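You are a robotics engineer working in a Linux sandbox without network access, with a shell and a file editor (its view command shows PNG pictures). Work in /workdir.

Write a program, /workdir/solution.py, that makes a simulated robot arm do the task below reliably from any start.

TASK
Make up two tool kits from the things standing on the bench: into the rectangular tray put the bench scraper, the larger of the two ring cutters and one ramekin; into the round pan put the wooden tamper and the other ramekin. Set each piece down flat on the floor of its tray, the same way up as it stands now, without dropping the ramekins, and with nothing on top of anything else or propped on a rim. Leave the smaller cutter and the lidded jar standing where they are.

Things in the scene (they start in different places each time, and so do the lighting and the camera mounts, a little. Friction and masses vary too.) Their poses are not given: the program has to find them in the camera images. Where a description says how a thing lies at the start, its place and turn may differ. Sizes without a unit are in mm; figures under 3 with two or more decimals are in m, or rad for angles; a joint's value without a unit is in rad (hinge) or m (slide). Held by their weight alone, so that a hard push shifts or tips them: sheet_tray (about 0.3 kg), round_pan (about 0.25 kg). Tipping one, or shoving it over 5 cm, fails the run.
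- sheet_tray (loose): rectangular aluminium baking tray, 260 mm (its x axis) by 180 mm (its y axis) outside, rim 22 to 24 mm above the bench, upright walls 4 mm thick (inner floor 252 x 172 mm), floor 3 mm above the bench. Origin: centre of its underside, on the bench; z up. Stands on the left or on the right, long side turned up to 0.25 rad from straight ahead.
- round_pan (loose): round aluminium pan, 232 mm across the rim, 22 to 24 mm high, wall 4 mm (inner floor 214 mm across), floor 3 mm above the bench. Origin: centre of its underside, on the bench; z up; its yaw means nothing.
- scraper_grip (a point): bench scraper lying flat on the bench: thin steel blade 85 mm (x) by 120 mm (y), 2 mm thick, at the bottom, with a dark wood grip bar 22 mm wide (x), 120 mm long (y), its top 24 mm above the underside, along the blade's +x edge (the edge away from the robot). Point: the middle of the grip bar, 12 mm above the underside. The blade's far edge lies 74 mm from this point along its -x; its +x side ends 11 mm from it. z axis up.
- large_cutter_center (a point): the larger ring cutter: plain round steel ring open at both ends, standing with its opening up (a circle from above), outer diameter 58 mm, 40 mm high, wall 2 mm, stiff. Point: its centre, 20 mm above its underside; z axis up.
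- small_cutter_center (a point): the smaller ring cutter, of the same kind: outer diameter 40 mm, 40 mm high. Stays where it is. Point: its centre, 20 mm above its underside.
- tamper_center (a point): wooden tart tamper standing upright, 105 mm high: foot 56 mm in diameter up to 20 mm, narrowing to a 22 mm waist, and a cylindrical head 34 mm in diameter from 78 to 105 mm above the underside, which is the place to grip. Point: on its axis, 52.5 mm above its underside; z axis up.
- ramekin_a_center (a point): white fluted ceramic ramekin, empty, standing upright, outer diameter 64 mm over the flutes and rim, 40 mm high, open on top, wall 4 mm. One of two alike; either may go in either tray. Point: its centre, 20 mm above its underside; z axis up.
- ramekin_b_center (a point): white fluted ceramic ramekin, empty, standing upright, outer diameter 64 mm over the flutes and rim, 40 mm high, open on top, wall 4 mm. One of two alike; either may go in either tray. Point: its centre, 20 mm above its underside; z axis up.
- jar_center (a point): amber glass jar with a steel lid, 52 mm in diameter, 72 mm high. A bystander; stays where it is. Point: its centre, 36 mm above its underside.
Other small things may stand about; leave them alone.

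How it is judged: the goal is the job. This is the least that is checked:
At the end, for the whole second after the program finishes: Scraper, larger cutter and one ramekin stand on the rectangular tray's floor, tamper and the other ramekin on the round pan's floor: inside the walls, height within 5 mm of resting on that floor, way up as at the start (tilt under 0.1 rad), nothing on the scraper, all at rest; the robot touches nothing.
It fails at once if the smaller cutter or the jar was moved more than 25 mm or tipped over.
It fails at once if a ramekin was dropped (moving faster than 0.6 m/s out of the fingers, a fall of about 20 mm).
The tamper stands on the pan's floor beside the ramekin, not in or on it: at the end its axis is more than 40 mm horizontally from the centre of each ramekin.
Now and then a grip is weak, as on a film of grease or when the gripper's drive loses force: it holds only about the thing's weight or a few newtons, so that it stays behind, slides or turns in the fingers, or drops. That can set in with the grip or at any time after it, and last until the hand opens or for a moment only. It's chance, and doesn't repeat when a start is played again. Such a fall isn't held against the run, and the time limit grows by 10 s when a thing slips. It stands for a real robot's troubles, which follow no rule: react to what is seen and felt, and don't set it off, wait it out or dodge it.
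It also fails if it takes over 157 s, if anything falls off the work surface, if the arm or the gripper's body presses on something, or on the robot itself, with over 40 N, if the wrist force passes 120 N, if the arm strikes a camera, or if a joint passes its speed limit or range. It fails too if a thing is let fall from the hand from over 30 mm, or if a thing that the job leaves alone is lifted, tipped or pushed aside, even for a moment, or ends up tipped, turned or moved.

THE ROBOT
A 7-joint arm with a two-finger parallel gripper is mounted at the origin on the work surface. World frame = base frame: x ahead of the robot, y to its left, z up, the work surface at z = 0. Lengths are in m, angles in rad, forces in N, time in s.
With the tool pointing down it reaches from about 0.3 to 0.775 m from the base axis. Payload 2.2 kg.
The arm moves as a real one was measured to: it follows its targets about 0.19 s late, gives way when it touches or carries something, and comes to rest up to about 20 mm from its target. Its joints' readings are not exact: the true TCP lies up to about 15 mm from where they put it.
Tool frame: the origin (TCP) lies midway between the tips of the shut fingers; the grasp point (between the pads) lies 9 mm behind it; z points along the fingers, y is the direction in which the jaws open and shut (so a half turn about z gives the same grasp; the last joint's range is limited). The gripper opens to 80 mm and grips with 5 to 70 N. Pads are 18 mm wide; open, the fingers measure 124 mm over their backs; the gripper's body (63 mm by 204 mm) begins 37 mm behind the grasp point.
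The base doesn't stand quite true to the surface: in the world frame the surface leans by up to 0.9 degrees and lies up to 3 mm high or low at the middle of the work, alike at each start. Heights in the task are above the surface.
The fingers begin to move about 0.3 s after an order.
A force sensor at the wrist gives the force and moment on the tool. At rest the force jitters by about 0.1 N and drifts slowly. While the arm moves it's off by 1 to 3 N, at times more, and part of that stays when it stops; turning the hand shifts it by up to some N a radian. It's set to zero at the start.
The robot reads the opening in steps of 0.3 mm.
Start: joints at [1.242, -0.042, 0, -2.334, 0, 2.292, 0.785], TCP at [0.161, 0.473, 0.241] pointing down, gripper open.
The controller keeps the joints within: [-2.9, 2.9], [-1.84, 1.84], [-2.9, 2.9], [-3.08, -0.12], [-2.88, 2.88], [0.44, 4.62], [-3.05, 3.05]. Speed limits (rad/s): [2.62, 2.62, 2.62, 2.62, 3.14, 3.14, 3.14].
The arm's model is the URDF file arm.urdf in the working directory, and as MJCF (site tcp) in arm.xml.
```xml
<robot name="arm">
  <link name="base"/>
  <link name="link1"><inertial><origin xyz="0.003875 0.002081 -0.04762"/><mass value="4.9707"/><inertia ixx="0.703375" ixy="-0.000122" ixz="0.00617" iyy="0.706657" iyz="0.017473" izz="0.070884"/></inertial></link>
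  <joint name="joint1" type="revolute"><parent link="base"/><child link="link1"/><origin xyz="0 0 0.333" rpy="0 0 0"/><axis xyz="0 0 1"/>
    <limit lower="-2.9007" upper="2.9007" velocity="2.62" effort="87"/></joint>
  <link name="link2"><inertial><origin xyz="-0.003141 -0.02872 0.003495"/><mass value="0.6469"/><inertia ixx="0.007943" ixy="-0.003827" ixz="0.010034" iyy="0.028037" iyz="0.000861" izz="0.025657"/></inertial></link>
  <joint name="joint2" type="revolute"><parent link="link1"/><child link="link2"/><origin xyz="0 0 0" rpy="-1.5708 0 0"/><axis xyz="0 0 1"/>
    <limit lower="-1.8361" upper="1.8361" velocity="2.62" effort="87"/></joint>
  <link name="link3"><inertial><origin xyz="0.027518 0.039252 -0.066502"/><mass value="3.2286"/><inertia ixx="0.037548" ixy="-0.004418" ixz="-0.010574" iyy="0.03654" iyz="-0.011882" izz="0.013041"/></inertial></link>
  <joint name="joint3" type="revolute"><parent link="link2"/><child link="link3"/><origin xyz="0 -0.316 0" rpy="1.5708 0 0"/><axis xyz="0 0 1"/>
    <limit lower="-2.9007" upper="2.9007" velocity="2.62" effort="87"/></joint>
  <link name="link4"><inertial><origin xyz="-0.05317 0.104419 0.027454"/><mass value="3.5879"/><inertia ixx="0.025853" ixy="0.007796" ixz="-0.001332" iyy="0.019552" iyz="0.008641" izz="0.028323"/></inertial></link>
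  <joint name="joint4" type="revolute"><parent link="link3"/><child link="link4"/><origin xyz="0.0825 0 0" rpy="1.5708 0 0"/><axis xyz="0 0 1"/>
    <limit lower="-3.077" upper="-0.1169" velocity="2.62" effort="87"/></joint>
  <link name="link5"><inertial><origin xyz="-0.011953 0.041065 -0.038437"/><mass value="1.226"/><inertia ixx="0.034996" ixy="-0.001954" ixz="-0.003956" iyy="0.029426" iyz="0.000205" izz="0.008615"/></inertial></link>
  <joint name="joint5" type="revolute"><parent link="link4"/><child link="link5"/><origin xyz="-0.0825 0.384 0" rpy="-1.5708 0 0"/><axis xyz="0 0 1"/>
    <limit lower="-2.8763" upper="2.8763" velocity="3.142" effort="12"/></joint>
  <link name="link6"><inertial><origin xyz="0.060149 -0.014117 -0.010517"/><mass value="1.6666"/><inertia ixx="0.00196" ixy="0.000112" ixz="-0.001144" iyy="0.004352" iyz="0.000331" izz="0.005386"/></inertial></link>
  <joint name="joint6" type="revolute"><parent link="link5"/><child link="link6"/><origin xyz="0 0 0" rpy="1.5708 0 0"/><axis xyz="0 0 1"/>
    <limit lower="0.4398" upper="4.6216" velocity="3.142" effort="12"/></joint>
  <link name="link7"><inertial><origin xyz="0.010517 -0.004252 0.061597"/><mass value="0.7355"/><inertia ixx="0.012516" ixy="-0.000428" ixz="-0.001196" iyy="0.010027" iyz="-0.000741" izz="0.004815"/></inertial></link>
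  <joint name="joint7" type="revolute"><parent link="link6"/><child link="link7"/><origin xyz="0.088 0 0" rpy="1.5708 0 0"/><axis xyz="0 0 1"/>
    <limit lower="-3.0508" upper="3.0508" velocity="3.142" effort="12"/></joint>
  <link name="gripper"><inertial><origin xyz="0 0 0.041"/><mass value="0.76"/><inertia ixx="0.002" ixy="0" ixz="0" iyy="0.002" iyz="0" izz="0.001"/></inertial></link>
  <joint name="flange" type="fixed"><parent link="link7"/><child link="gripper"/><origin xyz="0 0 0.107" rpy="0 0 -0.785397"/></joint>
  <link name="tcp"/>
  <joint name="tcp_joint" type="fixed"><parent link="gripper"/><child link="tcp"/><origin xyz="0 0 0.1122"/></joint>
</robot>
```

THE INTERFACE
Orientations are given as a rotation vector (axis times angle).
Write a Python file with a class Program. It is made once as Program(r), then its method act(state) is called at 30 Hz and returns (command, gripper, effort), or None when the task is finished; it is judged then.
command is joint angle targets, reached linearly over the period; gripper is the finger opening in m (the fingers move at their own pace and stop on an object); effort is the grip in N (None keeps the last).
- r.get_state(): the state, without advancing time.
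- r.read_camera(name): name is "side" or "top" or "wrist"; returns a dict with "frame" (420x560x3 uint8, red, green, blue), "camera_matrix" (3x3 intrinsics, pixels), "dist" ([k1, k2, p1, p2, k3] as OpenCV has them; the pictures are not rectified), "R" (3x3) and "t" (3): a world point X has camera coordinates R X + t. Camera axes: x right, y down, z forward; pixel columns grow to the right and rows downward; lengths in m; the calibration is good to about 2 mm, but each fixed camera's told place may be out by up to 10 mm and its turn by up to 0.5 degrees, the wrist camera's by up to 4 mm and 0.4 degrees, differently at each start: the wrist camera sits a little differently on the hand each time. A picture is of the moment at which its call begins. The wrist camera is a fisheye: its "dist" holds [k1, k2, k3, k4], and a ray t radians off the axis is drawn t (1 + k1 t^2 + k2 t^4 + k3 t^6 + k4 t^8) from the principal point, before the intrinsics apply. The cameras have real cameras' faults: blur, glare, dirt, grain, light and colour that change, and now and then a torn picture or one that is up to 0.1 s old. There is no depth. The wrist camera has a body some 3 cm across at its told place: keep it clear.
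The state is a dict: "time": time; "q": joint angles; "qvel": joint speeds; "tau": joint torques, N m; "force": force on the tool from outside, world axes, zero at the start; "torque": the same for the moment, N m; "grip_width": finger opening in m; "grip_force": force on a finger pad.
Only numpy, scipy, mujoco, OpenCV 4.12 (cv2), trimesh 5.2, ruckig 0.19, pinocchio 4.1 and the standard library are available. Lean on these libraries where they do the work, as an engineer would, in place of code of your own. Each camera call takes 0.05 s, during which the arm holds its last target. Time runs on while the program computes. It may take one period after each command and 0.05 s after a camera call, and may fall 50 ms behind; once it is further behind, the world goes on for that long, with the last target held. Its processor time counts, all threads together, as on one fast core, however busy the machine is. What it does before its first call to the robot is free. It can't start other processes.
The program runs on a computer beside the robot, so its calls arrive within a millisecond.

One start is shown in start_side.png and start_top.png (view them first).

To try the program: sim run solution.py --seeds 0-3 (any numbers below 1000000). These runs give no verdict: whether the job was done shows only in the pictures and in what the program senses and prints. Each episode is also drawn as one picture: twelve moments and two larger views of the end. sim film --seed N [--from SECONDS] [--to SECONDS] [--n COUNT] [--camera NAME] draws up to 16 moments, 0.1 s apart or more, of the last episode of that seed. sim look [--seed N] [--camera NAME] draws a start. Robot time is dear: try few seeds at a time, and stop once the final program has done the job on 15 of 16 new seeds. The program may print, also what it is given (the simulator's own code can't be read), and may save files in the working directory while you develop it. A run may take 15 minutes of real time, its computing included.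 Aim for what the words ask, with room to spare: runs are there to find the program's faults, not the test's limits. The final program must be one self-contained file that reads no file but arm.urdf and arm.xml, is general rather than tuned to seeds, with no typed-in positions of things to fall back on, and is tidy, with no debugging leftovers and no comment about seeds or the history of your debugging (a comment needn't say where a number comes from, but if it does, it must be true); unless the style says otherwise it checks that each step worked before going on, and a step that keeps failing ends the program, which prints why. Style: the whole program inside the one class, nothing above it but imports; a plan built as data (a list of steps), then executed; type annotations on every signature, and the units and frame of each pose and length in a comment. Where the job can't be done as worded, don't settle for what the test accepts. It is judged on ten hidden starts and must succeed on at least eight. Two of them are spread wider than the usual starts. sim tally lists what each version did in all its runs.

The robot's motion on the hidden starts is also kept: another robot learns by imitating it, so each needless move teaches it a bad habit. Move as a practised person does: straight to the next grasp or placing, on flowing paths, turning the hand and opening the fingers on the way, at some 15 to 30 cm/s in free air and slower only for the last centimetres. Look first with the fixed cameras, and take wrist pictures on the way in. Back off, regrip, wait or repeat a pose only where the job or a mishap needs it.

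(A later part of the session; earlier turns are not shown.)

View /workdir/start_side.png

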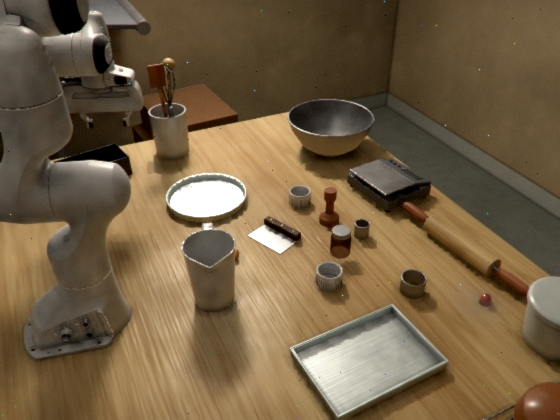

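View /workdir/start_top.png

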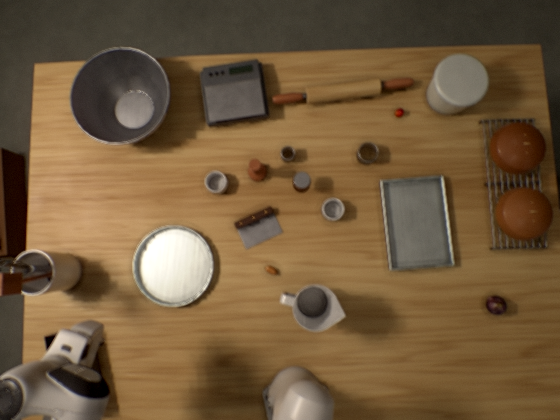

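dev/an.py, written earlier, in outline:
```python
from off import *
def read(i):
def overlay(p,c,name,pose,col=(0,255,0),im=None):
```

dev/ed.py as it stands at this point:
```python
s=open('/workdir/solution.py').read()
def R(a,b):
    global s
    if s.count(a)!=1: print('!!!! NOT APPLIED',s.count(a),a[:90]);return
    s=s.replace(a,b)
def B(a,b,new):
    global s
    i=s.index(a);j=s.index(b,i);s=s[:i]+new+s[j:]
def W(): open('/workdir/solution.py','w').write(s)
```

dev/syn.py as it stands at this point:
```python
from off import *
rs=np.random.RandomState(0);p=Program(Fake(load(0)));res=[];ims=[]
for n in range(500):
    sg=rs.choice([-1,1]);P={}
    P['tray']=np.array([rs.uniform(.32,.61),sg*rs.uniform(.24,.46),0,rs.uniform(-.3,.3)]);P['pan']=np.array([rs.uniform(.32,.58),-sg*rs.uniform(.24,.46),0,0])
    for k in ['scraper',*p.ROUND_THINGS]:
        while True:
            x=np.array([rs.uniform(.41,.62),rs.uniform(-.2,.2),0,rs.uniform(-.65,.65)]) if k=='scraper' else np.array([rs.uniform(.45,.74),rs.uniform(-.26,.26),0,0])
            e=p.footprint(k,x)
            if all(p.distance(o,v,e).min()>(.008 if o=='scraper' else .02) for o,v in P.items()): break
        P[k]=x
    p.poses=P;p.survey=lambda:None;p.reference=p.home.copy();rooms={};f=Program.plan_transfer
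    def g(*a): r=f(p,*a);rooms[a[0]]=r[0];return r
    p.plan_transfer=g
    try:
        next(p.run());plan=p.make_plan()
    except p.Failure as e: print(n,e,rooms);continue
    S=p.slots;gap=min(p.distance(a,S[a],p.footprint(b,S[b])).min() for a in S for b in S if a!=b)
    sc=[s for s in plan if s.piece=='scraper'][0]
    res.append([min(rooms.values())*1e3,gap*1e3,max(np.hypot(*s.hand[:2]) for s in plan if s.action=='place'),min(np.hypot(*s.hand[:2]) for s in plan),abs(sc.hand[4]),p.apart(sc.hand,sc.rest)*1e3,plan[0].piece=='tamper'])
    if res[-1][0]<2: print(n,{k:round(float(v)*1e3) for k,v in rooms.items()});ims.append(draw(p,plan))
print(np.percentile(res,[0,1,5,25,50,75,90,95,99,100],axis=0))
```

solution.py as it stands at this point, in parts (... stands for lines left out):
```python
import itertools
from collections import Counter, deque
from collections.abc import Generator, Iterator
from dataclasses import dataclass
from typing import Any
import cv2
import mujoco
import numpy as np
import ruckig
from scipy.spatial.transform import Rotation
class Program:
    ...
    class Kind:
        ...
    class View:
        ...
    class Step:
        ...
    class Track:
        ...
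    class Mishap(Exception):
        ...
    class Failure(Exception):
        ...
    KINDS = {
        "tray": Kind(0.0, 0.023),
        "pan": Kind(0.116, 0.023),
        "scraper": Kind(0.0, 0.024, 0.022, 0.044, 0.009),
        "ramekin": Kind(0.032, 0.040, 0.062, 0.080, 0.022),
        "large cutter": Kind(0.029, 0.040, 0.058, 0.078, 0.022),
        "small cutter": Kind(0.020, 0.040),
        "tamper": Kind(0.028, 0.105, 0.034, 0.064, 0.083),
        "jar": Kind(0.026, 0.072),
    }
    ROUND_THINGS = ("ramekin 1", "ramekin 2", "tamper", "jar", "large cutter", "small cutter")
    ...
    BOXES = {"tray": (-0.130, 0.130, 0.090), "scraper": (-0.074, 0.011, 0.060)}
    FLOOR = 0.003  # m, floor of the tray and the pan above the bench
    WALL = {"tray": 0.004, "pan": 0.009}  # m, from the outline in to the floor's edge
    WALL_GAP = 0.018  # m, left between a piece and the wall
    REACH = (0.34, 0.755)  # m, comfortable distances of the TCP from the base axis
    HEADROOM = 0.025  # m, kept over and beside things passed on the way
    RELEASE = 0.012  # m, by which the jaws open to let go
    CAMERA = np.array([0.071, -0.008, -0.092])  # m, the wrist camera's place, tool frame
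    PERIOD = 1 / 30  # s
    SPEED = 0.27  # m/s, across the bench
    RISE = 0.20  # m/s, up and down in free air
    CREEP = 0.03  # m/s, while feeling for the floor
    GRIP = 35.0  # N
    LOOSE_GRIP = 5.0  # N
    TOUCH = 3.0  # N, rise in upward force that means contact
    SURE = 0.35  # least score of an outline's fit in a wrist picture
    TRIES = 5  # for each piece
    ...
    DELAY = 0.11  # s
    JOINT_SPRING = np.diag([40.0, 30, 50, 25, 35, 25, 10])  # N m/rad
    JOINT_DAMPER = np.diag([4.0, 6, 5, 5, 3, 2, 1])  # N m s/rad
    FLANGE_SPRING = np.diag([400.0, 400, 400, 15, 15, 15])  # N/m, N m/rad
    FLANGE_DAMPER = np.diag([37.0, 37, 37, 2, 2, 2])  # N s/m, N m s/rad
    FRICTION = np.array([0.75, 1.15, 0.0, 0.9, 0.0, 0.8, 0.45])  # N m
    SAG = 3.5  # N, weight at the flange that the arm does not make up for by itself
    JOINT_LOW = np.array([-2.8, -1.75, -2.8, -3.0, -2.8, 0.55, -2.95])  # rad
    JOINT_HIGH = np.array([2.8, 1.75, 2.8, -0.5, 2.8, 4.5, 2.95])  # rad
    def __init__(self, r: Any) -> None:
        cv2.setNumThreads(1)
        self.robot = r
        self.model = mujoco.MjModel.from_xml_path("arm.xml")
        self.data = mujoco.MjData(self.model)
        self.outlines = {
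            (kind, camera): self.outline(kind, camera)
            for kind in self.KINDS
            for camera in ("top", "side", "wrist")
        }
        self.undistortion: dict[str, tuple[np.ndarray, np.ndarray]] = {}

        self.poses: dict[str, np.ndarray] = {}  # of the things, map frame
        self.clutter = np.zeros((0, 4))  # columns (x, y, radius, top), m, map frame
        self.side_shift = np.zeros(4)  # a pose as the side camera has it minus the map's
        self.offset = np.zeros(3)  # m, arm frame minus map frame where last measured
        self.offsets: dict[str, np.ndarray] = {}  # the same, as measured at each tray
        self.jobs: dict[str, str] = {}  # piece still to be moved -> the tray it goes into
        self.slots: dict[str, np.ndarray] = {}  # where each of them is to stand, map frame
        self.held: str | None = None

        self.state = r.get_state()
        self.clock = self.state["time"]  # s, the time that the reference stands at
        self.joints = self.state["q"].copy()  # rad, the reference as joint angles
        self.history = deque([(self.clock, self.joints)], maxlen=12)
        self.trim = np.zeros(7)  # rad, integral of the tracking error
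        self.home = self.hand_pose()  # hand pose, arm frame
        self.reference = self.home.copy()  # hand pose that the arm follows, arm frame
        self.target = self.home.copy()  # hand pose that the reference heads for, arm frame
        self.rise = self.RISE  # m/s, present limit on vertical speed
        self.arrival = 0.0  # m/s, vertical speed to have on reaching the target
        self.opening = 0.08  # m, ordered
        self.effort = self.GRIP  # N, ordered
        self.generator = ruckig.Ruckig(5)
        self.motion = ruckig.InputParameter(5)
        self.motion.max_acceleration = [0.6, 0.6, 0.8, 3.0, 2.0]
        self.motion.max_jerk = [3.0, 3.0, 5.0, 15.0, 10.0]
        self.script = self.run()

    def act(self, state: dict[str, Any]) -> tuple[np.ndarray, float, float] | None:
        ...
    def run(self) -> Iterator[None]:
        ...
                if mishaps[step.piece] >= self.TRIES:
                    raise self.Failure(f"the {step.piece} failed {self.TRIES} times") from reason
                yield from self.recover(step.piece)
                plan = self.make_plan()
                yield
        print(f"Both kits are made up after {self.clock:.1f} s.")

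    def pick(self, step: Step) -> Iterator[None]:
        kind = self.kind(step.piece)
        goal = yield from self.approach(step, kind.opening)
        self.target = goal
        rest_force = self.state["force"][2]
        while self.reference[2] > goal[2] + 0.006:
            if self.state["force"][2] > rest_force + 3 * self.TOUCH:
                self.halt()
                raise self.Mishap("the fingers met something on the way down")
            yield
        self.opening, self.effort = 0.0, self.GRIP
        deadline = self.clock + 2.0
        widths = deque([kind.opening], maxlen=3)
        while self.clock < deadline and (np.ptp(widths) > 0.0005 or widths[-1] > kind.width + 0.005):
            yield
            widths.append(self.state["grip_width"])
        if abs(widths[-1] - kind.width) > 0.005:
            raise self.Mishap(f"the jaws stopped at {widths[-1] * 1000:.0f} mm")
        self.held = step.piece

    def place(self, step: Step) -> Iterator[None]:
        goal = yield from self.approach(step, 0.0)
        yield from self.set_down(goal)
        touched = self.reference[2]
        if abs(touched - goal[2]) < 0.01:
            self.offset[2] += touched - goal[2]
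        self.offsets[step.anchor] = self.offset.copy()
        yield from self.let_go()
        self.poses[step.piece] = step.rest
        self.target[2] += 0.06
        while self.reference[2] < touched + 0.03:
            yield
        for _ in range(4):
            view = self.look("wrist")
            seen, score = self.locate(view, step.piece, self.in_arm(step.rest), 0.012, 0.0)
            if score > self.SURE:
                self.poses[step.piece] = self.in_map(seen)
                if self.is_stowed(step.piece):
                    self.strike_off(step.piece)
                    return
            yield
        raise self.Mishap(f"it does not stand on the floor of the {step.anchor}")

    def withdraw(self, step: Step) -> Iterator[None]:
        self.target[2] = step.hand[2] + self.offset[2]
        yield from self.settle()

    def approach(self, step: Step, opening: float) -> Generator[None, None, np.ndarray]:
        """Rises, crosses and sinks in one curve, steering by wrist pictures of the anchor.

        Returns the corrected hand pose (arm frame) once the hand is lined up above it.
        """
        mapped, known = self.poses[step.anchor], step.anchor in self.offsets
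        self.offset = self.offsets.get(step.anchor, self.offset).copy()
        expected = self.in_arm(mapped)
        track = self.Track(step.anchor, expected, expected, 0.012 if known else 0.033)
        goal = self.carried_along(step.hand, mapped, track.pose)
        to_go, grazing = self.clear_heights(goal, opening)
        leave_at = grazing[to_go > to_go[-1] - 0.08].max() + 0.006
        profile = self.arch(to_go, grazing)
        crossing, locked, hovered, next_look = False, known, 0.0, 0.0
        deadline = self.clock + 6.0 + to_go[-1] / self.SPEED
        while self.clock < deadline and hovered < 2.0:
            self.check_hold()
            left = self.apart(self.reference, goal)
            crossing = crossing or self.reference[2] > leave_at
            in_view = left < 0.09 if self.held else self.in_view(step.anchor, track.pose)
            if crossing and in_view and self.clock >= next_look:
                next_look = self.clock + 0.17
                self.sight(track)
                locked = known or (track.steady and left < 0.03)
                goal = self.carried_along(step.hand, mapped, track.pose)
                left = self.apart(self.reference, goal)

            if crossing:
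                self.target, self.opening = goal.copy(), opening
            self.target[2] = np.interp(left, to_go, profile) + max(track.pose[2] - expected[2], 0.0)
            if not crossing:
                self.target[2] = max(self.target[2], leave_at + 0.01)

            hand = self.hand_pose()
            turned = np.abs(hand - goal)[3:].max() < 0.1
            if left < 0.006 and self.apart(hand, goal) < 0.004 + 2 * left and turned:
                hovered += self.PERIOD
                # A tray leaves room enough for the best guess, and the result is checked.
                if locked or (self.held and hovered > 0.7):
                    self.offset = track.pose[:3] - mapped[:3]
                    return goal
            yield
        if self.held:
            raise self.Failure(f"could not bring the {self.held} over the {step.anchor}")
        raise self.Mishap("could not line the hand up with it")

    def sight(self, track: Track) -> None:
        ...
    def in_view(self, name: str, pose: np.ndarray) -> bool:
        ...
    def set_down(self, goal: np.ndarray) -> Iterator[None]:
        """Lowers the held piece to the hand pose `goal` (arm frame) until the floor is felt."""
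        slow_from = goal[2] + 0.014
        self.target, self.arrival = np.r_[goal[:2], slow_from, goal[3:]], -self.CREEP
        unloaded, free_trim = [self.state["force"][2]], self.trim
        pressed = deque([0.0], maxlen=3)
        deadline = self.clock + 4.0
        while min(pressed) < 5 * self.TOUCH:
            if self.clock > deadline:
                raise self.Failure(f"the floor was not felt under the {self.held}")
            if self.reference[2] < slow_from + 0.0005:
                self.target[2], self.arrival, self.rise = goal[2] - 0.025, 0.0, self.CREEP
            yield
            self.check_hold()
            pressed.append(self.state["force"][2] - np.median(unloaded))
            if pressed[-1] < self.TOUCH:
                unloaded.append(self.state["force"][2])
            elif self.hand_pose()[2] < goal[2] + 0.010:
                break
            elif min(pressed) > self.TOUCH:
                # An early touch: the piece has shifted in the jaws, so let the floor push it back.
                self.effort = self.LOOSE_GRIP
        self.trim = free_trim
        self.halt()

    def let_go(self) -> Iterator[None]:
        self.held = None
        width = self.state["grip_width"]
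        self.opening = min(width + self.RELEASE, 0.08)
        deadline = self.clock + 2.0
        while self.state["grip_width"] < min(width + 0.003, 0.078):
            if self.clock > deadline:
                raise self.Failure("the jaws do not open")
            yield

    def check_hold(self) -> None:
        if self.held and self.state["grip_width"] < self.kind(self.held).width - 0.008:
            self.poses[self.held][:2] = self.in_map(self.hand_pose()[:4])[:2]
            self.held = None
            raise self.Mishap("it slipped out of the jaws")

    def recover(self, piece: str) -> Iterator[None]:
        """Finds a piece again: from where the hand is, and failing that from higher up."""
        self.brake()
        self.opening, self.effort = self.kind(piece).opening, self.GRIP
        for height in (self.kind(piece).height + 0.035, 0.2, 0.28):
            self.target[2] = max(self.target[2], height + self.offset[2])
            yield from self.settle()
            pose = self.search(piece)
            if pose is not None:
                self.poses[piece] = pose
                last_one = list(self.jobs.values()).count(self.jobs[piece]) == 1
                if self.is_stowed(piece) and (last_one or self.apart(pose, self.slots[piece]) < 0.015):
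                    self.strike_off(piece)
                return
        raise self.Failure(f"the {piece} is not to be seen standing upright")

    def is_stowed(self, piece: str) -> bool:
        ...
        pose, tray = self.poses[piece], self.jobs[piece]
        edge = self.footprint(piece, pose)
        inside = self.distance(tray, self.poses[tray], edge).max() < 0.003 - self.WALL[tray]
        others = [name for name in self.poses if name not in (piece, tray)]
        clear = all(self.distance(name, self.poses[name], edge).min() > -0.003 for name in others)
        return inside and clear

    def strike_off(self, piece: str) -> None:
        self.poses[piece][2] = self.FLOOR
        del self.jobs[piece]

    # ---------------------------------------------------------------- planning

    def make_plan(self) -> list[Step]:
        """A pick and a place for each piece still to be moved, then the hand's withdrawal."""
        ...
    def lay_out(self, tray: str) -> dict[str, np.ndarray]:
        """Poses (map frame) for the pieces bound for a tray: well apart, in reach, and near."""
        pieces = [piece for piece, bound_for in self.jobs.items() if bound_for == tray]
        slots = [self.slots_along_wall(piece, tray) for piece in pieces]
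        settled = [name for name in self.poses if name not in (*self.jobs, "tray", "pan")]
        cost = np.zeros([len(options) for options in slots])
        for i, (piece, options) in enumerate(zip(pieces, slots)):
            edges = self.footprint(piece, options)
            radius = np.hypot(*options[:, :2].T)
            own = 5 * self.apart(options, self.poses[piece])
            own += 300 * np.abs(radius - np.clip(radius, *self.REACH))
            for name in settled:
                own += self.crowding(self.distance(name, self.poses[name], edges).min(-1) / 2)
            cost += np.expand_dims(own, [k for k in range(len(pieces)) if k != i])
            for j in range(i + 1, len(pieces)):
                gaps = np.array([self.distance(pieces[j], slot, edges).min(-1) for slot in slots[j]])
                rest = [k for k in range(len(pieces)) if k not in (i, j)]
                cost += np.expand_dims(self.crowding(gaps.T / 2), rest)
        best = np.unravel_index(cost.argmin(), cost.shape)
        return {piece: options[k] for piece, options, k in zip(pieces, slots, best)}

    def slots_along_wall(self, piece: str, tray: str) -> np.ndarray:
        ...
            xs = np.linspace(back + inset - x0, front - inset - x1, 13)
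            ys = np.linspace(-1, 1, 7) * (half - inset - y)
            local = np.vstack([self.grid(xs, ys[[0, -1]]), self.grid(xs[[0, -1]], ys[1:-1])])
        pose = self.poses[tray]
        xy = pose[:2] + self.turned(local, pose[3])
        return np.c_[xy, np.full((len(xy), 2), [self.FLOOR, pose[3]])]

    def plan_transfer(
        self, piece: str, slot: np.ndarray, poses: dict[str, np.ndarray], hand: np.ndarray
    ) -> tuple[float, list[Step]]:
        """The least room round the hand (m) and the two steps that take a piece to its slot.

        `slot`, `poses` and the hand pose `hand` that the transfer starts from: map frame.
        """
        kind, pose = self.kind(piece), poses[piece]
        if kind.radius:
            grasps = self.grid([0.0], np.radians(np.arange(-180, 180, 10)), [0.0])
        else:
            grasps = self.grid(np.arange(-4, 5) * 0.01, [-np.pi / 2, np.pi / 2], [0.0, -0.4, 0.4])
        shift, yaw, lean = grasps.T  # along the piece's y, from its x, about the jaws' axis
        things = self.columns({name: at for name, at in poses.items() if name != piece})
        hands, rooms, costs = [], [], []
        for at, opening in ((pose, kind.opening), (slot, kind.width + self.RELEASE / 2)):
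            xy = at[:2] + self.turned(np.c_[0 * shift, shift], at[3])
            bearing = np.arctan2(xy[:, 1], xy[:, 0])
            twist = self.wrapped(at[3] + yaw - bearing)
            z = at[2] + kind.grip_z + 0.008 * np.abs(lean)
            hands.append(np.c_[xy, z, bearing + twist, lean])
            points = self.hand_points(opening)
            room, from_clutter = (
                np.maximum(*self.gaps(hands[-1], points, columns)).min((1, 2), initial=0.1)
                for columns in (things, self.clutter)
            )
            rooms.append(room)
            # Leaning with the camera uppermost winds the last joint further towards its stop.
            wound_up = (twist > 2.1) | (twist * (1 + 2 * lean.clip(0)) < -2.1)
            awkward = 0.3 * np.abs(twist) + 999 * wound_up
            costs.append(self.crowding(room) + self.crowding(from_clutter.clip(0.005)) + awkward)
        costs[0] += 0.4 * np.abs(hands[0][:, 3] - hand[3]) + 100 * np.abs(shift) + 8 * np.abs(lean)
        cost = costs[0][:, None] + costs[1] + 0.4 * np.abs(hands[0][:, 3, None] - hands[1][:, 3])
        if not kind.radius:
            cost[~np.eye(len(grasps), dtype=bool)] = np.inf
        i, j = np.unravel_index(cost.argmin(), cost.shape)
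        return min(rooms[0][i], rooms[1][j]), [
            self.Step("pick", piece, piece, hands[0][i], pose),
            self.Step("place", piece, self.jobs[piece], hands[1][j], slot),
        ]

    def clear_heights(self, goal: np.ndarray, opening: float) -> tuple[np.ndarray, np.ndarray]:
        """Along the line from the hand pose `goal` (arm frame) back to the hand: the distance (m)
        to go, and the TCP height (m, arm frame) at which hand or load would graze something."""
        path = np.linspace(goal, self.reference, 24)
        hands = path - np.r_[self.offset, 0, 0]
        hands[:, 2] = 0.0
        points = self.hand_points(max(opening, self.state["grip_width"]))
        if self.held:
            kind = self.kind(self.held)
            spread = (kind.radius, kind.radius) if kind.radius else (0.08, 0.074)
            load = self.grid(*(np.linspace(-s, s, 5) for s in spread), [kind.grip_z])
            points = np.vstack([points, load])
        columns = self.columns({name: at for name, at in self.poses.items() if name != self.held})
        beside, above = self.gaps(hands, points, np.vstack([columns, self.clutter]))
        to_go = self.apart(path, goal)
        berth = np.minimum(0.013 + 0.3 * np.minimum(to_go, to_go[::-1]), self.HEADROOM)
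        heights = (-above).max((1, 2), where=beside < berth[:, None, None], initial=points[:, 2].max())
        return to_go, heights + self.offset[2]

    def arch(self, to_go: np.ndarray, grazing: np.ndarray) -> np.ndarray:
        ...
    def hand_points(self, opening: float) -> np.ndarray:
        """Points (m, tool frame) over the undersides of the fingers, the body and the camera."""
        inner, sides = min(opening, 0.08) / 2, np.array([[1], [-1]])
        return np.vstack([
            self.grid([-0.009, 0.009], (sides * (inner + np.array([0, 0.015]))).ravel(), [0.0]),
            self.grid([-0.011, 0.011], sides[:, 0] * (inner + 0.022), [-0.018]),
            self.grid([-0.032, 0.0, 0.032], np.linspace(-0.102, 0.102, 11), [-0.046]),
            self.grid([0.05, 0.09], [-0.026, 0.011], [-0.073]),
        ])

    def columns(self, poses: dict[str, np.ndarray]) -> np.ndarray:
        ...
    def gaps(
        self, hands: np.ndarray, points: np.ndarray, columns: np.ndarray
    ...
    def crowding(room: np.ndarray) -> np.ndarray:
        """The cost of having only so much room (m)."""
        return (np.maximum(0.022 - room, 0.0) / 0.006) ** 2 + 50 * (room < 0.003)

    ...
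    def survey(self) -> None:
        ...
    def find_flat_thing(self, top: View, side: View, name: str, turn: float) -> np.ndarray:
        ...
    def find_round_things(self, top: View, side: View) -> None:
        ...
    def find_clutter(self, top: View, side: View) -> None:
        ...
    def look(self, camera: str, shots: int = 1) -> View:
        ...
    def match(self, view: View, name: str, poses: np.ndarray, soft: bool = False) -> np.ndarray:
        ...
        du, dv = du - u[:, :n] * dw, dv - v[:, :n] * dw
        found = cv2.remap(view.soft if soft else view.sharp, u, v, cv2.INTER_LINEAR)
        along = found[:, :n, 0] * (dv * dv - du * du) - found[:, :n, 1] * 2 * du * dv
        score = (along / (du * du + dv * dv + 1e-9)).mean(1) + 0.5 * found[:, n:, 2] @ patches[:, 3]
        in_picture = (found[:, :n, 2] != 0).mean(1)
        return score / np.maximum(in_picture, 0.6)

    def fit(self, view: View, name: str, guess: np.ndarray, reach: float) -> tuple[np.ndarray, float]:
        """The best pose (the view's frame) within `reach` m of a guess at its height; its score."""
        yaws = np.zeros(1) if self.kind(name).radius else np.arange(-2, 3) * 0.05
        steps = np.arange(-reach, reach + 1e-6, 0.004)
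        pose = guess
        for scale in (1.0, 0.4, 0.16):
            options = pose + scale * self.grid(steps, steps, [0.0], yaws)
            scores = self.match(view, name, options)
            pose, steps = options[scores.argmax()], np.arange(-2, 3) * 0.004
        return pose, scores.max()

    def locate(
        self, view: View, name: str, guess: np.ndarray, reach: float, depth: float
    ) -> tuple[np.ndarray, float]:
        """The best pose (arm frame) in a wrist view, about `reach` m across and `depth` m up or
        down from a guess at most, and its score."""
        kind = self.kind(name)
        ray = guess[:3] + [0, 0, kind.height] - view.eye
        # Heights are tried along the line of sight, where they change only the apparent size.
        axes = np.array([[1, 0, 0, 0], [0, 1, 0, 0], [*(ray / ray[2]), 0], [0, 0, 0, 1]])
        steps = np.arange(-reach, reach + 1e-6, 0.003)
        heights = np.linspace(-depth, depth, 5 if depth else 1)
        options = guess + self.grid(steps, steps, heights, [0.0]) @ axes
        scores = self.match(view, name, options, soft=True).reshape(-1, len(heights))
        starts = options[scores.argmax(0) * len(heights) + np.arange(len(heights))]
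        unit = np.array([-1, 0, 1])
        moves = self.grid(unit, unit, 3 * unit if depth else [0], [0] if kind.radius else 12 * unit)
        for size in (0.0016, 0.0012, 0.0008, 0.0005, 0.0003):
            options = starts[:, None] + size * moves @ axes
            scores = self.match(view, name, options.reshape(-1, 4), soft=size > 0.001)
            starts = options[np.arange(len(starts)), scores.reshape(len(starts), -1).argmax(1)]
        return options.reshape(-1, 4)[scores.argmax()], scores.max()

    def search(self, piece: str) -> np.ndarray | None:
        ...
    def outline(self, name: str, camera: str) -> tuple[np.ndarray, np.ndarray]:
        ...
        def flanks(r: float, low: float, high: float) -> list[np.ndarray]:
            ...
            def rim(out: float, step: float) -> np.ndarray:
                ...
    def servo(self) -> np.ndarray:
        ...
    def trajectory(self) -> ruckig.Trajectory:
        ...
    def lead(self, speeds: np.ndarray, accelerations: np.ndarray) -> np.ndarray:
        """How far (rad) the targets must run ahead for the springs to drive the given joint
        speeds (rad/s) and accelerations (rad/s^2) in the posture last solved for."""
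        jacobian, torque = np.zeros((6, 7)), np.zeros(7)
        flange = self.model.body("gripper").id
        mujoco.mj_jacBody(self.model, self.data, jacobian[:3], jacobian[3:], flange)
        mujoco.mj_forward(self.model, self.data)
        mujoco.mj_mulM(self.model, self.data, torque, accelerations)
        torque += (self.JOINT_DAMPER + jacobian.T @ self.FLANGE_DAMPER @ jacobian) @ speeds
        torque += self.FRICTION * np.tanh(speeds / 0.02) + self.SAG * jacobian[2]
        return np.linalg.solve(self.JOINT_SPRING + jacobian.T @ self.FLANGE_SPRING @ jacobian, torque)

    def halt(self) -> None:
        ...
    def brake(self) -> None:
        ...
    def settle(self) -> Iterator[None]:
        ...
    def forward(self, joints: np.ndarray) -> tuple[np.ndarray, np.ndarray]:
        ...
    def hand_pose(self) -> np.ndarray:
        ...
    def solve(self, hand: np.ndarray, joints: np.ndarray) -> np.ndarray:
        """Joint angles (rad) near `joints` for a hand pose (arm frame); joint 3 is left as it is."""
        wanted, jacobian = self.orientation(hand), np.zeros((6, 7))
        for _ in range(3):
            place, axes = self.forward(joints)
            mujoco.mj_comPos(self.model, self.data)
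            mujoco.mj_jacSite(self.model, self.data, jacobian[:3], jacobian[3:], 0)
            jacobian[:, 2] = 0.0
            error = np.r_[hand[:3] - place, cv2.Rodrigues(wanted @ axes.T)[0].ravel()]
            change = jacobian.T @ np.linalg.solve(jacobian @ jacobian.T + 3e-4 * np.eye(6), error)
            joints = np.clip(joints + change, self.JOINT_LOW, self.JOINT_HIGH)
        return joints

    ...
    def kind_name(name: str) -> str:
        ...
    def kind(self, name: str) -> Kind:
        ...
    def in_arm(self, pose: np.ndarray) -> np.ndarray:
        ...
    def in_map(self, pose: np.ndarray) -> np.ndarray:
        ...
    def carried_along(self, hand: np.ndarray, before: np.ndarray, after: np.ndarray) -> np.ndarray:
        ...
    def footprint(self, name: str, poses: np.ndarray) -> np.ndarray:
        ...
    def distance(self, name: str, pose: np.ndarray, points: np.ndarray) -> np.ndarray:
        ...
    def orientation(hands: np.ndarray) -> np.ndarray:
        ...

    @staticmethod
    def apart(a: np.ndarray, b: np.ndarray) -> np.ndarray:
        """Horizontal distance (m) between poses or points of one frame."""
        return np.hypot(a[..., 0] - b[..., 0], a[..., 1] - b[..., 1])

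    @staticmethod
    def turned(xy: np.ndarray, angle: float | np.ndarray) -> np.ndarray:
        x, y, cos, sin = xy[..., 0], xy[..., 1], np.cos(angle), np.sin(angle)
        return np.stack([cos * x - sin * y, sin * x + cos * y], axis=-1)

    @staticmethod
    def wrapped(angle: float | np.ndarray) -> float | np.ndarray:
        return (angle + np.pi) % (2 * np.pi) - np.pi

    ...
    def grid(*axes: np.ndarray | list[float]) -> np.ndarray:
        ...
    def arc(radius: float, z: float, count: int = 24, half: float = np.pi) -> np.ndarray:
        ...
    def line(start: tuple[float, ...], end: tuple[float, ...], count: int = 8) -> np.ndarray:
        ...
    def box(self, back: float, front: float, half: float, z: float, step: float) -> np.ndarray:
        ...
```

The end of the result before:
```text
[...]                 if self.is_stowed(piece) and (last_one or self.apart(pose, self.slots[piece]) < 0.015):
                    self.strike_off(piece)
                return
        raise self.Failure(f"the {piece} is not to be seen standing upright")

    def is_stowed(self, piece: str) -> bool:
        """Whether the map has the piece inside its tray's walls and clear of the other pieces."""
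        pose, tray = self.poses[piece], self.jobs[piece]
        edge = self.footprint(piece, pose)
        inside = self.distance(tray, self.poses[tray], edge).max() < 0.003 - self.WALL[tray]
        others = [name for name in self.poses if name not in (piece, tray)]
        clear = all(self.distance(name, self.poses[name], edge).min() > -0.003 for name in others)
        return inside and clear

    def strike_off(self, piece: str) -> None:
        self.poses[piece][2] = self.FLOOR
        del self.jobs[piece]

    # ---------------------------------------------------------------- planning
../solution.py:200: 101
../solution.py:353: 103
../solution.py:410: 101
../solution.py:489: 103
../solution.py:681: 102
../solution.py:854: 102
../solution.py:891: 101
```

```bash
cd /workdir/dev; cat > t4.py <<'E'
from an import *
out=[]
for i in [4,5,6,7,8,9,10,11,14]:
    T=[l for l in read(i) if l[0]=='tick']
    for k in range(1,len(T)):
        if T[k-1][6] and T[k-1][3][2]<T[k-1][2][2]-.005 and abs(T[k][3][2]-T[k][2][2])<1e-6 and T[k][6]:
            F=np.array([l[1]['force'][2] for l in T[k-38:k+12]]);z=np.array([l[4][2] for l in T[k-38:k+12]])
            b=np.median(F[:37]);low=z[:36]<z[38]+.012
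            out.append([(F[:36]-b)[low].max(),F[38]-b,(F[41:47]-b).mean(),(z[37]-z[33])*7500])
out=np.array(out);print(len(out));print(np.percentile(out,[0,10,50,90,100],axis=0))
E
python3 t4.py
```

```text
0
Traceback (most recent call last):
  File "/workdir/dev/t4.py", line 10, in <module>
    out=np.array(out);print(len(out));print(np.percentile(out,[0,10,50,90,100],axis=0))
                                            ~~~~~~~~~~~~~^^^^^^^^^^^^^^^^^^^^^^^^^^^^^
IndexError: index -1 is out of bounds for axis 0 with size 0
```

```bash
cd /workdir/dev; sed -i 's/abs(T\[k\]\[3\]\[2\]-T\[k\]\[2\]\[2\])<1e-6 and T\[k\]\[6\]/abs(T[k][3][2]-T[k][2][2])<1e-4 and T[k-1][6] and not T[k][6]/' t4.py; python3 t4.py
```

```text
45
[[  0.061   2.988   0.544 -35.78 ]
 [  0.185   3.385   1.42  -32.59 ]
 [  0.321   6.098   2.27  -30.403]
 [  1.17   16.942   2.897 -16.125]
 [ 10.663  30.578   3.711  -9.553]]
```

```bash
cd /workdir/dev; python3 - <<'E'
from ed import *
import ed
B("        widths = deque([kind.opening]","        self.held = step.piece",'''        widths = deque([kind.opening], maxlen=3)  # m, the last few readings
        while np.ptp(widths) > 0.0005 or widths[-1] > kind.width + 0.005:
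            if self.clock > deadline:
                break
            yield
            widths.append(self.state["grip_width"])
        if abs(widths[-1] - kind.width) > 0.005:
            yield from self.let_go()
            raise self.Mishap(f"the jaws stopped at {widths[-1] * 1000:.0f} mm")
''')
R('''    def pick(self, step: Step) -> Iterator[None]:
''','''    def pick(self, step: Step) -> Iterator[None]:
        """Goes to the piece, grips it and checks the grip by its width."""
''')
R('''    def place(self, step: Step) -> Iterator[None]:
''','''    def place(self, step: Step) -> Iterator[None]:
        """Carries the piece to its slot, sets it down and checks it while rising away."""
''')
R('''    def withdraw(self, step: Step) -> Iterator[None]:
''','''    def withdraw(self, step: Step) -> Iterator[None]:
        """Lifts the hand clear of everything."""
''')
R('''    def let_go(self) -> Iterator[None]:
''','''    def let_go(self) -> Iterator[None]:
        """Opens the jaws a little and waits until they have left the piece."""
''')
R('''    def check_hold(self) -> None:
''','''    def check_hold(self) -> None:
        """Raises a mishap if the jaws have closed on where the held piece was."""
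''')
R('''    def strike_off(self, piece: str) -> None:
''','''    def strike_off(self, piece: str) -> None:
        """Counts a piece as done: it stands on its tray's floor."""
''')
R("touched = self.reference[2]\n","touched = self.reference[2]  # m, arm frame\n")
R("slow_from = goal[2] + 0.014\n","slow_from = goal[2] + 0.014  # m, arm frame\n")
R("pressed = deque([0.0], maxlen=3)\n","pressed = deque([0.0], maxlen=3)  # N, the last few upward forces\n")
R("to_go[-1] - 0.08].max() + 0.006\n","to_go[-1] - 0.08].max() + 0.006  # m, arm frame\n")
R("0.035, 0.2, 0.28):\n","0.035, 0.2, 0.28):  # m, map frame\n")
R('''        Returns the corrected hand pose (arm frame) once''','''        The jaws go to `opening` (m) on the way.
        Returns the corrected hand pose (arm frame) once''')
R('''                last_one = list(self.jobs.values()).count(self.jobs[piece]) == 1
                if self.is_stowed(piece) and (last_one or self.apart(pose, self.slots[piece]) < 0.015):
''','''                last_one = list(self.jobs.values()).count(self.jobs[piece]) == 1
                in_its_slot = self.apart(pose, self.slots[piece]) < 0.015
                if self.is_stowed(piece) and (last_one or in_its_slot):
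''')
R('''        self.home = self.hand_pose()  # hand pose, arm frame
        self.reference = self.home.copy()  #''','''        self.reference = self.hand_pose()  #''')
R("self.target = self.home.copy()","self.target = self.reference.copy()")
R("[0.6, 0.6, 0.8, 3.0, 2.0]","[0.6, 0.6, 0.8, 3.0, 2.0]  # m/s^2, rad/s^2")
R("[3.0, 3.0, 5.0, 15.0, 10.0]","[3.0, 3.0, 5.0, 15.0, 10.0]  # m/s^3, rad/s^3")
R("                gaps = np.array([self.distance(pieces[j], slot, edges).min(-1) for slot in slots[j]])","                gaps = np.array([self.distance(pieces[j], at, edges).min(-1) for at in slots[j]])")
R('''        """Along the line from the hand pose `goal` (arm frame) back to the hand: the distance (m)
        to go, and the TCP height (m, arm frame) at which hand or load would graze something."""''','''        """Along the line from the hand pose `goal` (arm frame) back to the hand: the distance (m)
        to go, and the TCP height (m, arm frame) at which the hand, `opening` m open, or its load
        would graze something."""''')
R('''"""Points (m, tool frame) over the undersides of the fingers, the body and the camera."""''','''"""Points (m, tool frame) under the fingers, `opening` m apart, the body and the camera."""''')
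R("    def fit(self, view: View, name: str, guess: np.ndarray, reach: float) -> tuple[np.ndarray, float]:","    def fit(\n        self, view: View, name: str, guess: np.ndarray, reach: float\n    ) -> tuple[np.ndarray, float]:")
R("        return np.linalg.solve(self.JOINT_SPRING + jacobian.T @ self.FLANGE_SPRING @ jacobian, torque)","        stiffness = self.JOINT_SPRING + jacobian.T @ self.FLANGE_SPRING @ jacobian\n        return np.linalg.solve(stiffness, torque)")
R('''"""Joint angles (rad) near `joints` for a hand pose (arm frame); joint 3 is left as it is."""''','''"""Joint angles (rad) near `joints` for a hand pose (arm frame), with joint 3 kept still."""''')
R("def plan_transfer(","def plan_transfer(")
R('''    def clear_heights(''','''    def grazing_heights(''');R("self.clear_heights(","self.grazing_heights(")
R("to_go, grazing = self.grazing_heights(goal, opening)\n","to_go, grazing = self.grazing_heights(goal, opening)\n")
R('''        shift, yaw, lean = grasps.T  # along the piece's y, from its x, about the jaws' axis''','''        shift, yaw, lean = grasps.T  # m along the piece's y, rad from its x, rad about tool y''')
R('''        """The cost of having only so much room (m)."""''','''        """The cost of having only so much room (m) round the hand."""''')
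R('''angle: float | np.ndarray) -> np.ndarray:
''','''angle: float | np.ndarray) -> np.ndarray:
        """Points (m) turned about the origin by `angle` rad."""
''')
R('''    def grazing_heights(self, goal: np.ndarray, opening: float) -> tuple[np.ndarray, np.ndarray]:''','''    def grazing_heights(self, goal: np.ndarray, opening: float) -> tuple[np.ndarray, np.ndarray]:''')
W()
E
sed -i 's/p.home.copy()/home.copy()/; s/^rs=\(.*\)$/rs=\1;home=p.reference.copy()/' syn.py; awk 'length>100{print FNR": "$0}' ../solution.py; sed -n '1,150p;/# ------.*planning/,/# ------.*seeing/p' ../solution.py;  OMP_NUM_THREADS=1 python3 syn.py | tail -18
```

```text
500:         heights = (-above).max((1, 2), where=beside < berth[:, None, None], initial=points[:, 2].max())
import itertools
from collections import Counter, deque
from collections.abc import Generator, Iterator
from dataclasses import dataclass
from typing import Any

import cv2
import mujoco
import numpy as np
import ruckig
from scipy.spatial.transform import Rotation


class Program:
    """Makes up two tool kits: survey the bench, build a list of steps, carry them out.

    Units are m, rad, s and N throughout, unless a comment says px.
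    Frames:
      map   the world frame as the top camera shows it, with z = 0 on the bench.
      arm   the world frame as the joint readings give it; the wrist camera shares it.
      tool  origin at the TCP, z along the fingers, y across the jaws, x towards the camera.
    A thing's pose is [x, y, z, yaw] of its underside (the scraper's: under the grip's middle).
    A hand pose is [x, y, z, yaw, lean] of the TCP: yaw is the heading of tool x, and lean is
    the turn about tool y away from pointing straight down.
    """

    @dataclass(frozen=True)
    class Kind:
        radius: float  # m, of the footprint; 0 for a thing that is not round
        height: float  # m, above the underside
        width: float = 0.0  # m, between the jaws when held
        opening: float = 0.0  # m, between the jaws on the way down to it
        grip_z: float = 0.0  # m, TCP above the underside when held

    @dataclass
    class View:
        camera: str
        projection: np.ndarray  # 3x4, from m (map frame; wrist: arm frame) to undistorted px
        eye: np.ndarray  # m, the camera's place in the same frame
        sharp: np.ndarray  # per pixel: edge direction as cos and sin of its double angle, tint
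        soft: np.ndarray  # the same blurred, for coarse searches

    @dataclass
    class Step:
        action: str  # "pick", "place" or "withdraw"
        piece: str
        anchor: str  # the thing that the wrist camera steers by
        hand: np.ndarray  # hand pose at the end of the way in, map frame
        rest: np.ndarray  # the piece's pose at that moment, map frame

    @dataclass
    class Track:
        name: str  # of the thing being followed with the wrist camera
        expected: np.ndarray  # its pose before any picture, arm frame
        pose: np.ndarray  # its pose as now believed, arm frame
        reach: float  # m, how far from `expected` it may be
        last: np.ndarray | None = None  # its pose in the last good picture, arm frame
        steady: bool = False  # the last two good pictures agree

    class Mishap(Exception):
        """A step did not work; the piece has to be looked for and tried again."""

    class Failure(Exception):
        """The job cannot go on."""

    KINDS = {
        "tray": Kind(0.0, 0.023),
        "pan": Kind(0.116, 0.023),
        "scraper": Kind(0.0, 0.024, 0.022, 0.044, 0.009),
        "ramekin": Kind(0.032, 0.040, 0.062, 0.080, 0.022),
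        "large cutter": Kind(0.029, 0.040, 0.058, 0.078, 0.022),
        "small cutter": Kind(0.020, 0.040),
        "tamper": Kind(0.028, 0.105, 0.034, 0.064, 0.083),
        "jar": Kind(0.026, 0.072),
    }
    ROUND_THINGS = ("ramekin 1", "ramekin 2", "tamper", "jar", "large cutter", "small cutter")
    # Footprints as (least x, greatest x, half of y), m, in the thing's own frame.
    BOXES = {"tray": (-0.130, 0.130, 0.090), "scraper": (-0.074, 0.011, 0.060)}
    FLOOR = 0.003  # m, floor of the tray and the pan above the bench
    WALL = {"tray": 0.004, "pan": 0.009}  # m, from the outline in to the floor's edge
    WALL_GAP = 0.018  # m, left between a piece and the wall
    REACH = (0.34, 0.755)  # m, comfortable distances of the TCP from the base axis
    HEADROOM = 0.025  # m, kept over and beside things passed on the way
    RELEASE = 0.012  # m, by which the jaws open to let go
    CAMERA = np.array([0.071, -0.008, -0.092])  # m, the wrist camera's place, tool frame

    PERIOD = 1 / 30  # s
    SPEED = 0.27  # m/s, across the bench
    RISE = 0.20  # m/s, up and down in free air
    CREEP = 0.03  # m/s, while feeling for the floor
    GRIP = 35.0  # N
    LOOSE_GRIP = 5.0  # N
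    TOUCH = 3.0  # N, rise in upward force that means contact
    SURE = 0.35  # least score of an outline's fit in a wrist picture
    TRIES = 5  # for each piece

    # The arm answers late, like springs and dampers at its joints and at its flange.
    DELAY = 0.11  # s
    JOINT_SPRING = np.diag([40.0, 30, 50, 25, 35, 25, 10])  # N m/rad
    JOINT_DAMPER = np.diag([4.0, 6, 5, 5, 3, 2, 1])  # N m s/rad
    FLANGE_SPRING = np.diag([400.0, 400, 400, 15, 15, 15])  # N/m, N m/rad
    FLANGE_DAMPER = np.diag([37.0, 37, 37, 2, 2, 2])  # N s/m, N m s/rad
    FRICTION = np.array([0.75, 1.15, 0.0, 0.9, 0.0, 0.8, 0.45])  # N m
    SAG = 3.5  # N, weight at the flange that the arm does not make up for by itself
    JOINT_LOW = np.array([-2.8, -1.75, -2.8, -3.0, -2.8, 0.55, -2.95])  # rad
    JOINT_HIGH = np.array([2.8, 1.75, 2.8, -0.5, 2.8, 4.5, 2.95])  # rad

    def __init__(self, r: Any) -> None:
        cv2.setNumThreads(1)
        self.robot = r
        self.model = mujoco.MjModel.from_xml_path("arm.xml")
        self.data = mujoco.MjData(self.model)
        self.outlines = {
            (kind, camera): self.outline(kind, camera)
            for kind in self.KINDS
            for camera in ("top", "side", "wrist")
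        }
        self.undistortion: dict[str, tuple[np.ndarray, np.ndarray]] = {}

        self.poses: dict[str, np.ndarray] = {}  # of the things, map frame
        self.clutter = np.zeros((0, 4))  # columns (x, y, radius, top), m, map frame
        self.side_shift = np.zeros(4)  # a pose as the side camera has it minus the map's
        self.offset = np.zeros(3)  # m, arm frame minus map frame where last measured
        self.offsets: dict[str, np.ndarray] = {}  # the same, as measured at each tray
        self.jobs: dict[str, str] = {}  # piece still to be moved -> the tray it goes into
        self.slots: dict[str, np.ndarray] = {}  # where each of them is to stand, map frame
        self.held: str | None = None

        self.state = r.get_state()
        self.clock = self.state["time"]  # s, the time that the reference stands at
        self.joints = self.state["q"].copy()  # rad, the reference as joint angles
        self.history = deque([(self.clock, self.joints)], maxlen=12)
        self.trim = np.zeros(7)  # rad, integral of the tracking error
        self.reference = self.hand_pose()  # hand pose that the arm follows, arm frame
        self.target = self.reference.copy()  # hand pose that the reference heads for, arm frame
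        self.rise = self.RISE  # m/s, present limit on vertical speed
        self.arrival = 0.0  # m/s, vertical speed to have on reaching the target
        self.opening = 0.08  # m, ordered
        self.effort = self.GRIP  # N, ordered
        self.generator = ruckig.Ruckig(5)
        self.motion = ruckig.InputParameter(5)
        self.motion.max_acceleration = [0.6, 0.6, 0.8, 3.0, 2.0]  # m/s^2, rad/s^2
        self.motion.max_jerk = [3.0, 3.0, 5.0, 15.0, 10.0]  # m/s^3, rad/s^3
        self.script = self.run()

    def act(self, state: dict[str, Any]) -> tuple[np.ndarray, float, float] | None:
        self.state = state
        try:
            next(self.script)
        except StopIteration:
    # ---------------------------------------------------------------- planning

    def make_plan(self) -> list[Step]:
        """A pick and a place for each piece still to be moved, then the hand's withdrawal."""
        self.slots = self.lay_out("pan") | self.lay_out("tray")
        poses, hand = dict(self.poses), self.reference
        waiting, plan = list(self.jobs), []
        while waiting:
            # The order of the jobs holds, but a hemmed-in piece waits for its neighbours to go.
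            tries = []
            for piece in waiting:
                tries.append(self.plan_transfer(piece, self.slots[piece], poses, hand))
                if tries[-1][0] > 0.006:
                    break
            room, steps = max(tries, key=lambda option: option[0])
            piece, hand = steps[1].piece, steps[1].hand
            if room < -0.005:
                raise self.Failure(f"there is no room for the hand at the {piece}")
            poses[piece] = self.slots[piece]
            waiting.remove(piece)
            plan += steps
        above = np.r_[hand[:2], max(hand[2], 0.13), hand[3:]]
        return plan + [self.Step("withdraw", "", "", above, above[:4])]

    def lay_out(self, tray: str) -> dict[str, np.ndarray]:
        """Poses (map frame) for the pieces bound for a tray: well apart, in reach, and near."""
        pieces = [piece for piece, bound_for in self.jobs.items() if bound_for == tray]
        slots = [self.slots_along_wall(piece, tray) for piece in pieces]
        settled = [name for name in self.poses if name not in (*self.jobs, "tray", "pan")]
        cost = np.zeros([len(options) for options in slots])
        for i, (piece, options) in enumerate(zip(pieces, slots)):
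            edges = self.footprint(piece, options)
            radius = np.hypot(*options[:, :2].T)
            own = 5 * self.apart(options, self.poses[piece])
            own += 300 * np.abs(radius - np.clip(radius, *self.REACH))
            for name in settled:
                own += self.crowding(self.distance(name, self.poses[name], edges).min(-1) / 2)
            cost += np.expand_dims(own, [k for k in range(len(pieces)) if k != i])
            for j in range(i + 1, len(pieces)):
                gaps = np.array([self.distance(pieces[j], at, edges).min(-1) for at in slots[j]])
                rest = [k for k in range(len(pieces)) if k not in (i, j)]
                cost += np.expand_dims(self.crowding(gaps.T / 2), rest)
        best = np.unravel_index(cost.argmin(), cost.shape)
        return {piece: options[k] for piece, options, k in zip(pieces, slots, best)}

    def slots_along_wall(self, piece: str, tray: str) -> np.ndarray:
        """Poses (map frame) that keep the piece WALL_GAP from the tray's wall."""
        radius = self.kind(piece).radius
        inset = self.WALL[tray] + self.WALL_GAP + radius
        if tray == "pan":
            local = self.arc(self.KINDS["pan"].radius - inset - 0.004, 0.0)[:, :2]
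        else:
            back, front, half = self.BOXES["tray"]
            x0, x1, y = self.BOXES.get(piece, (0.0, 0.0, 0.0))
            xs = np.linspace(back + inset - x0, front - inset - x1, 13)
            ys = np.linspace(-1, 1, 7) * (half - inset - y)
            local = np.vstack([self.grid(xs, ys[[0, -1]]), self.grid(xs[[0, -1]], ys[1:-1])])
        pose = self.poses[tray]
        xy = pose[:2] + self.turned(local, pose[3])
        return np.c_[xy, np.full((len(xy), 2), [self.FLOOR, pose[3]])]

    def plan_transfer(
        self, piece: str, slot: np.ndarray, poses: dict[str, np.ndarray], hand: np.ndarray
    ) -> tuple[float, list[Step]]:
        """The least room round the hand (m) and the two steps that take a piece to its slot.

        `slot`, `poses` and the hand pose `hand` that the transfer starts from: map frame.
        """
        kind, pose = self.kind(piece), poses[piece]
        if kind.radius:
            grasps = self.grid([0.0], np.radians(np.arange(-180, 180, 10)), [0.0])
        else:
            grasps = self.grid(np.arange(-4, 5) * 0.01, [-np.pi / 2, np.pi / 2], [0.0, -0.4, 0.4])
        shift, yaw, lean = grasps.T  # m along the piece's y, rad from its x, rad about tool y
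        things = self.columns({name: at for name, at in poses.items() if name != piece})
        hands, rooms, costs = [], [], []
        for at, opening in ((pose, kind.opening), (slot, kind.width + self.RELEASE / 2)):
            xy = at[:2] + self.turned(np.c_[0 * shift, shift], at[3])
            bearing = np.arctan2(xy[:, 1], xy[:, 0])
            twist = self.wrapped(at[3] + yaw - bearing)
            z = at[2] + kind.grip_z + 0.008 * np.abs(lean)
            hands.append(np.c_[xy, z, bearing + twist, lean])
            points = self.hand_points(opening)
            room, from_clutter = (
                np.maximum(*self.gaps(hands[-1], points, columns)).min((1, 2), initial=0.1)
                for columns in (things, self.clutter)
            )
            rooms.append(room)
            # Leaning with the camera uppermost winds the last joint further towards its stop.
            wound_up = (twist > 2.1) | (twist * (1 + 2 * lean.clip(0)) < -2.1)
            awkward = 0.3 * np.abs(twist) + 999 * wound_up
            costs.append(self.crowding(room) + self.crowding(from_clutter.clip(0.005)) + awkward)
        costs[0] += 0.4 * np.abs(hands[0][:, 3] - hand[3]) + 100 * np.abs(shift) + 8 * np.abs(lean)
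        cost = costs[0][:, None] + costs[1] + 0.4 * np.abs(hands[0][:, 3, None] - hands[1][:, 3])
        if not kind.radius:
            cost[~np.eye(len(grasps), dtype=bool)] = np.inf
        i, j = np.unravel_index(cost.argmin(), cost.shape)
        return min(rooms[0][i], rooms[1][j]), [
            self.Step("pick", piece, piece, hands[0][i], pose),
            self.Step("place", piece, self.jobs[piece], hands[1][j], slot),
        ]

    def grazing_heights(self, goal: np.ndarray, opening: float) -> tuple[np.ndarray, np.ndarray]:
        """Along the line from the hand pose `goal` (arm frame) back to the hand: the distance (m)
        to go, and the TCP height (m, arm frame) at which the hand, `opening` m open, or its load
        would graze something."""
        path = np.linspace(goal, self.reference, 24)
        hands = path - np.r_[self.offset, 0, 0]
        hands[:, 2] = 0.0
        points = self.hand_points(max(opening, self.state["grip_width"]))
        if self.held:
            kind = self.kind(self.held)
            spread = (kind.radius, kind.radius) if kind.radius else (0.08, 0.074)
            load = self.grid(*(np.linspace(-s, s, 5) for s in spread), [kind.grip_z])
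            points = np.vstack([points, load])
        columns = self.columns({name: at for name, at in self.poses.items() if name != self.held})
        beside, above = self.gaps(hands, points, np.vstack([columns, self.clutter]))
        to_go = self.apart(path, goal)
        berth = np.minimum(0.013 + 0.3 * np.minimum(to_go, to_go[::-1]), self.HEADROOM)
        heights = (-above).max((1, 2), where=beside < berth[:, None, None], initial=points[:, 2].max())
        return to_go, heights + self.offset[2]

    def arch(self, to_go: np.ndarray, grazing: np.ndarray) -> np.ndarray:
        """TCP heights (m, arm frame) to aim for at each distance to go: up early, then a glide."""
        headroom = np.interp(to_go, [0.0, 0.03, 0.15], [0.014, self.HEADROOM, 0.035])
        heights = np.maximum.accumulate(grazing + headroom)
        if self.reference[2] > heights[-1]:
            heights = np.maximum(heights, np.linspace(heights[0], self.reference[2], len(heights)))
        return 0.6 * to_go + np.maximum.accumulate((heights - 0.6 * to_go)[::-1])[::-1]

    def hand_points(self, opening: float) -> np.ndarray:
        """Points (m, tool frame) under the fingers, `opening` m apart, the body and the camera."""
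        inner, sides = min(opening, 0.08) / 2, np.array([[1], [-1]])
        return np.vstack([
            self.grid([-0.009, 0.009], (sides * (inner + np.array([0, 0.015]))).ravel(), [0.0]),
            self.grid([-0.011, 0.011], sides[:, 0] * (inner + 0.022), [-0.018]),
            self.grid([-0.032, 0.0, 0.032], np.linspace(-0.102, 0.102, 11), [-0.046]),
            self.grid([0.05, 0.09], [-0.026, 0.011], [-0.073]),
        ])

    def columns(self, poses: dict[str, np.ndarray]) -> np.ndarray:
        """The things as upright cylinders (x, y, radius, top), m, map frame."""
        columns = []
        for name, pose in poses.items():
            kind = self.kind(name)
            if name in self.WALL:
                xy, radius = self.footprint(name, pose), 0.006
            elif name == "scraper":
                bar = self.grid([0.0], np.linspace(-0.05, 0.05, 7))
                xy, radius = pose[:2] + self.turned(bar, pose[3]), 0.013
            else:
                xy, radius = pose[None, :2], kind.radius
            columns.append(np.c_[xy, np.full((len(xy), 2), [radius, pose[2] + kind.height])])
        return np.vstack(columns)

    def gaps(
        self, hands: np.ndarray, points: np.ndarray, columns: np.ndarray
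    ) -> tuple[np.ndarray, np.ndarray]:
        """How far (m) tool-frame points are beside and above nearby columns, for hand poses in
        the map frame. Both results are indexed [hand, point, column]."""
        columns = columns[self.apart(columns[:, None], hands).min(1) < 0.17].astype(np.float32)
        world = hands[:, None, :3] + points @ self.orientation(hands).transpose(0, 2, 1)
        x, y, z = world.astype(np.float32).transpose(2, 0, 1)[..., None]
        beside = np.sqrt((x - columns[:, 0]) ** 2 + (y - columns[:, 1]) ** 2) - columns[:, 2]
        return beside, z - columns[:, 3]

    @staticmethod
    def crowding(room: np.ndarray) -> np.ndarray:
        """The cost of having only so much room (m) round the hand."""
        return (np.maximum(0.022 - room, 0.0) / 0.006) ** 2 + 50 * (room < 0.003)

    # ---------------------------------------------------------------- seeing
132 {'tamper': 61, 'ramekin 2': 24, 'ramekin 1': 8, 'large cutter': 25, 'scraper': 1}
176 {'tamper': 60, 'ramekin 1': 20, 'ramekin 2': 8, 'large cutter': 12, 'scraper': -5}
186 {'tamper': 59, 'ramekin 2': 21, 'ramekin 1': 8, 'large cutter': 20, 'scraper': 1}
247 there is no room for the hand at the scraper {'tamper': np.float32(0.027517572), 'ramekin 1': np.float32(0.008369731), 'ramekin 2': np.float32(0.007712517), 'large cutter': np.float32(0.020000001), 'scraper': np.float32(-0.0059176367)}
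406 {'tamper': 60, 'ramekin 1': 22, 'ramekin 2': 8, 'large cutter': 24, 'scraper': 1}
[[-4.97  14.113  0.52   0.361  0.     0.     1.   ]
 [ 2.062 14.113  0.551  0.379  0.     0.     1.   ]
 [ 4.146 20.424  0.578  0.397  0.     0.     1.   ]
 [ 7.713 22.416  0.642  0.436  0.     0.     1.   ]
 [ 7.713 22.416  0.688  0.462  0.     0.     1.   ]
 [ 7.713 22.416  0.729  0.485  0.     0.     1.   ]
 [ 7.713 22.416  0.752  0.511  0.    30.     1.   ]
 [ 7.713 22.416  0.758  0.531  0.4   40.     1.   ]
 [14.452 24.565  0.792  0.562  0.4   40.     1.   ]
 [14.573 24.565  0.804  0.581  0.4   40.     1.   ]]
```

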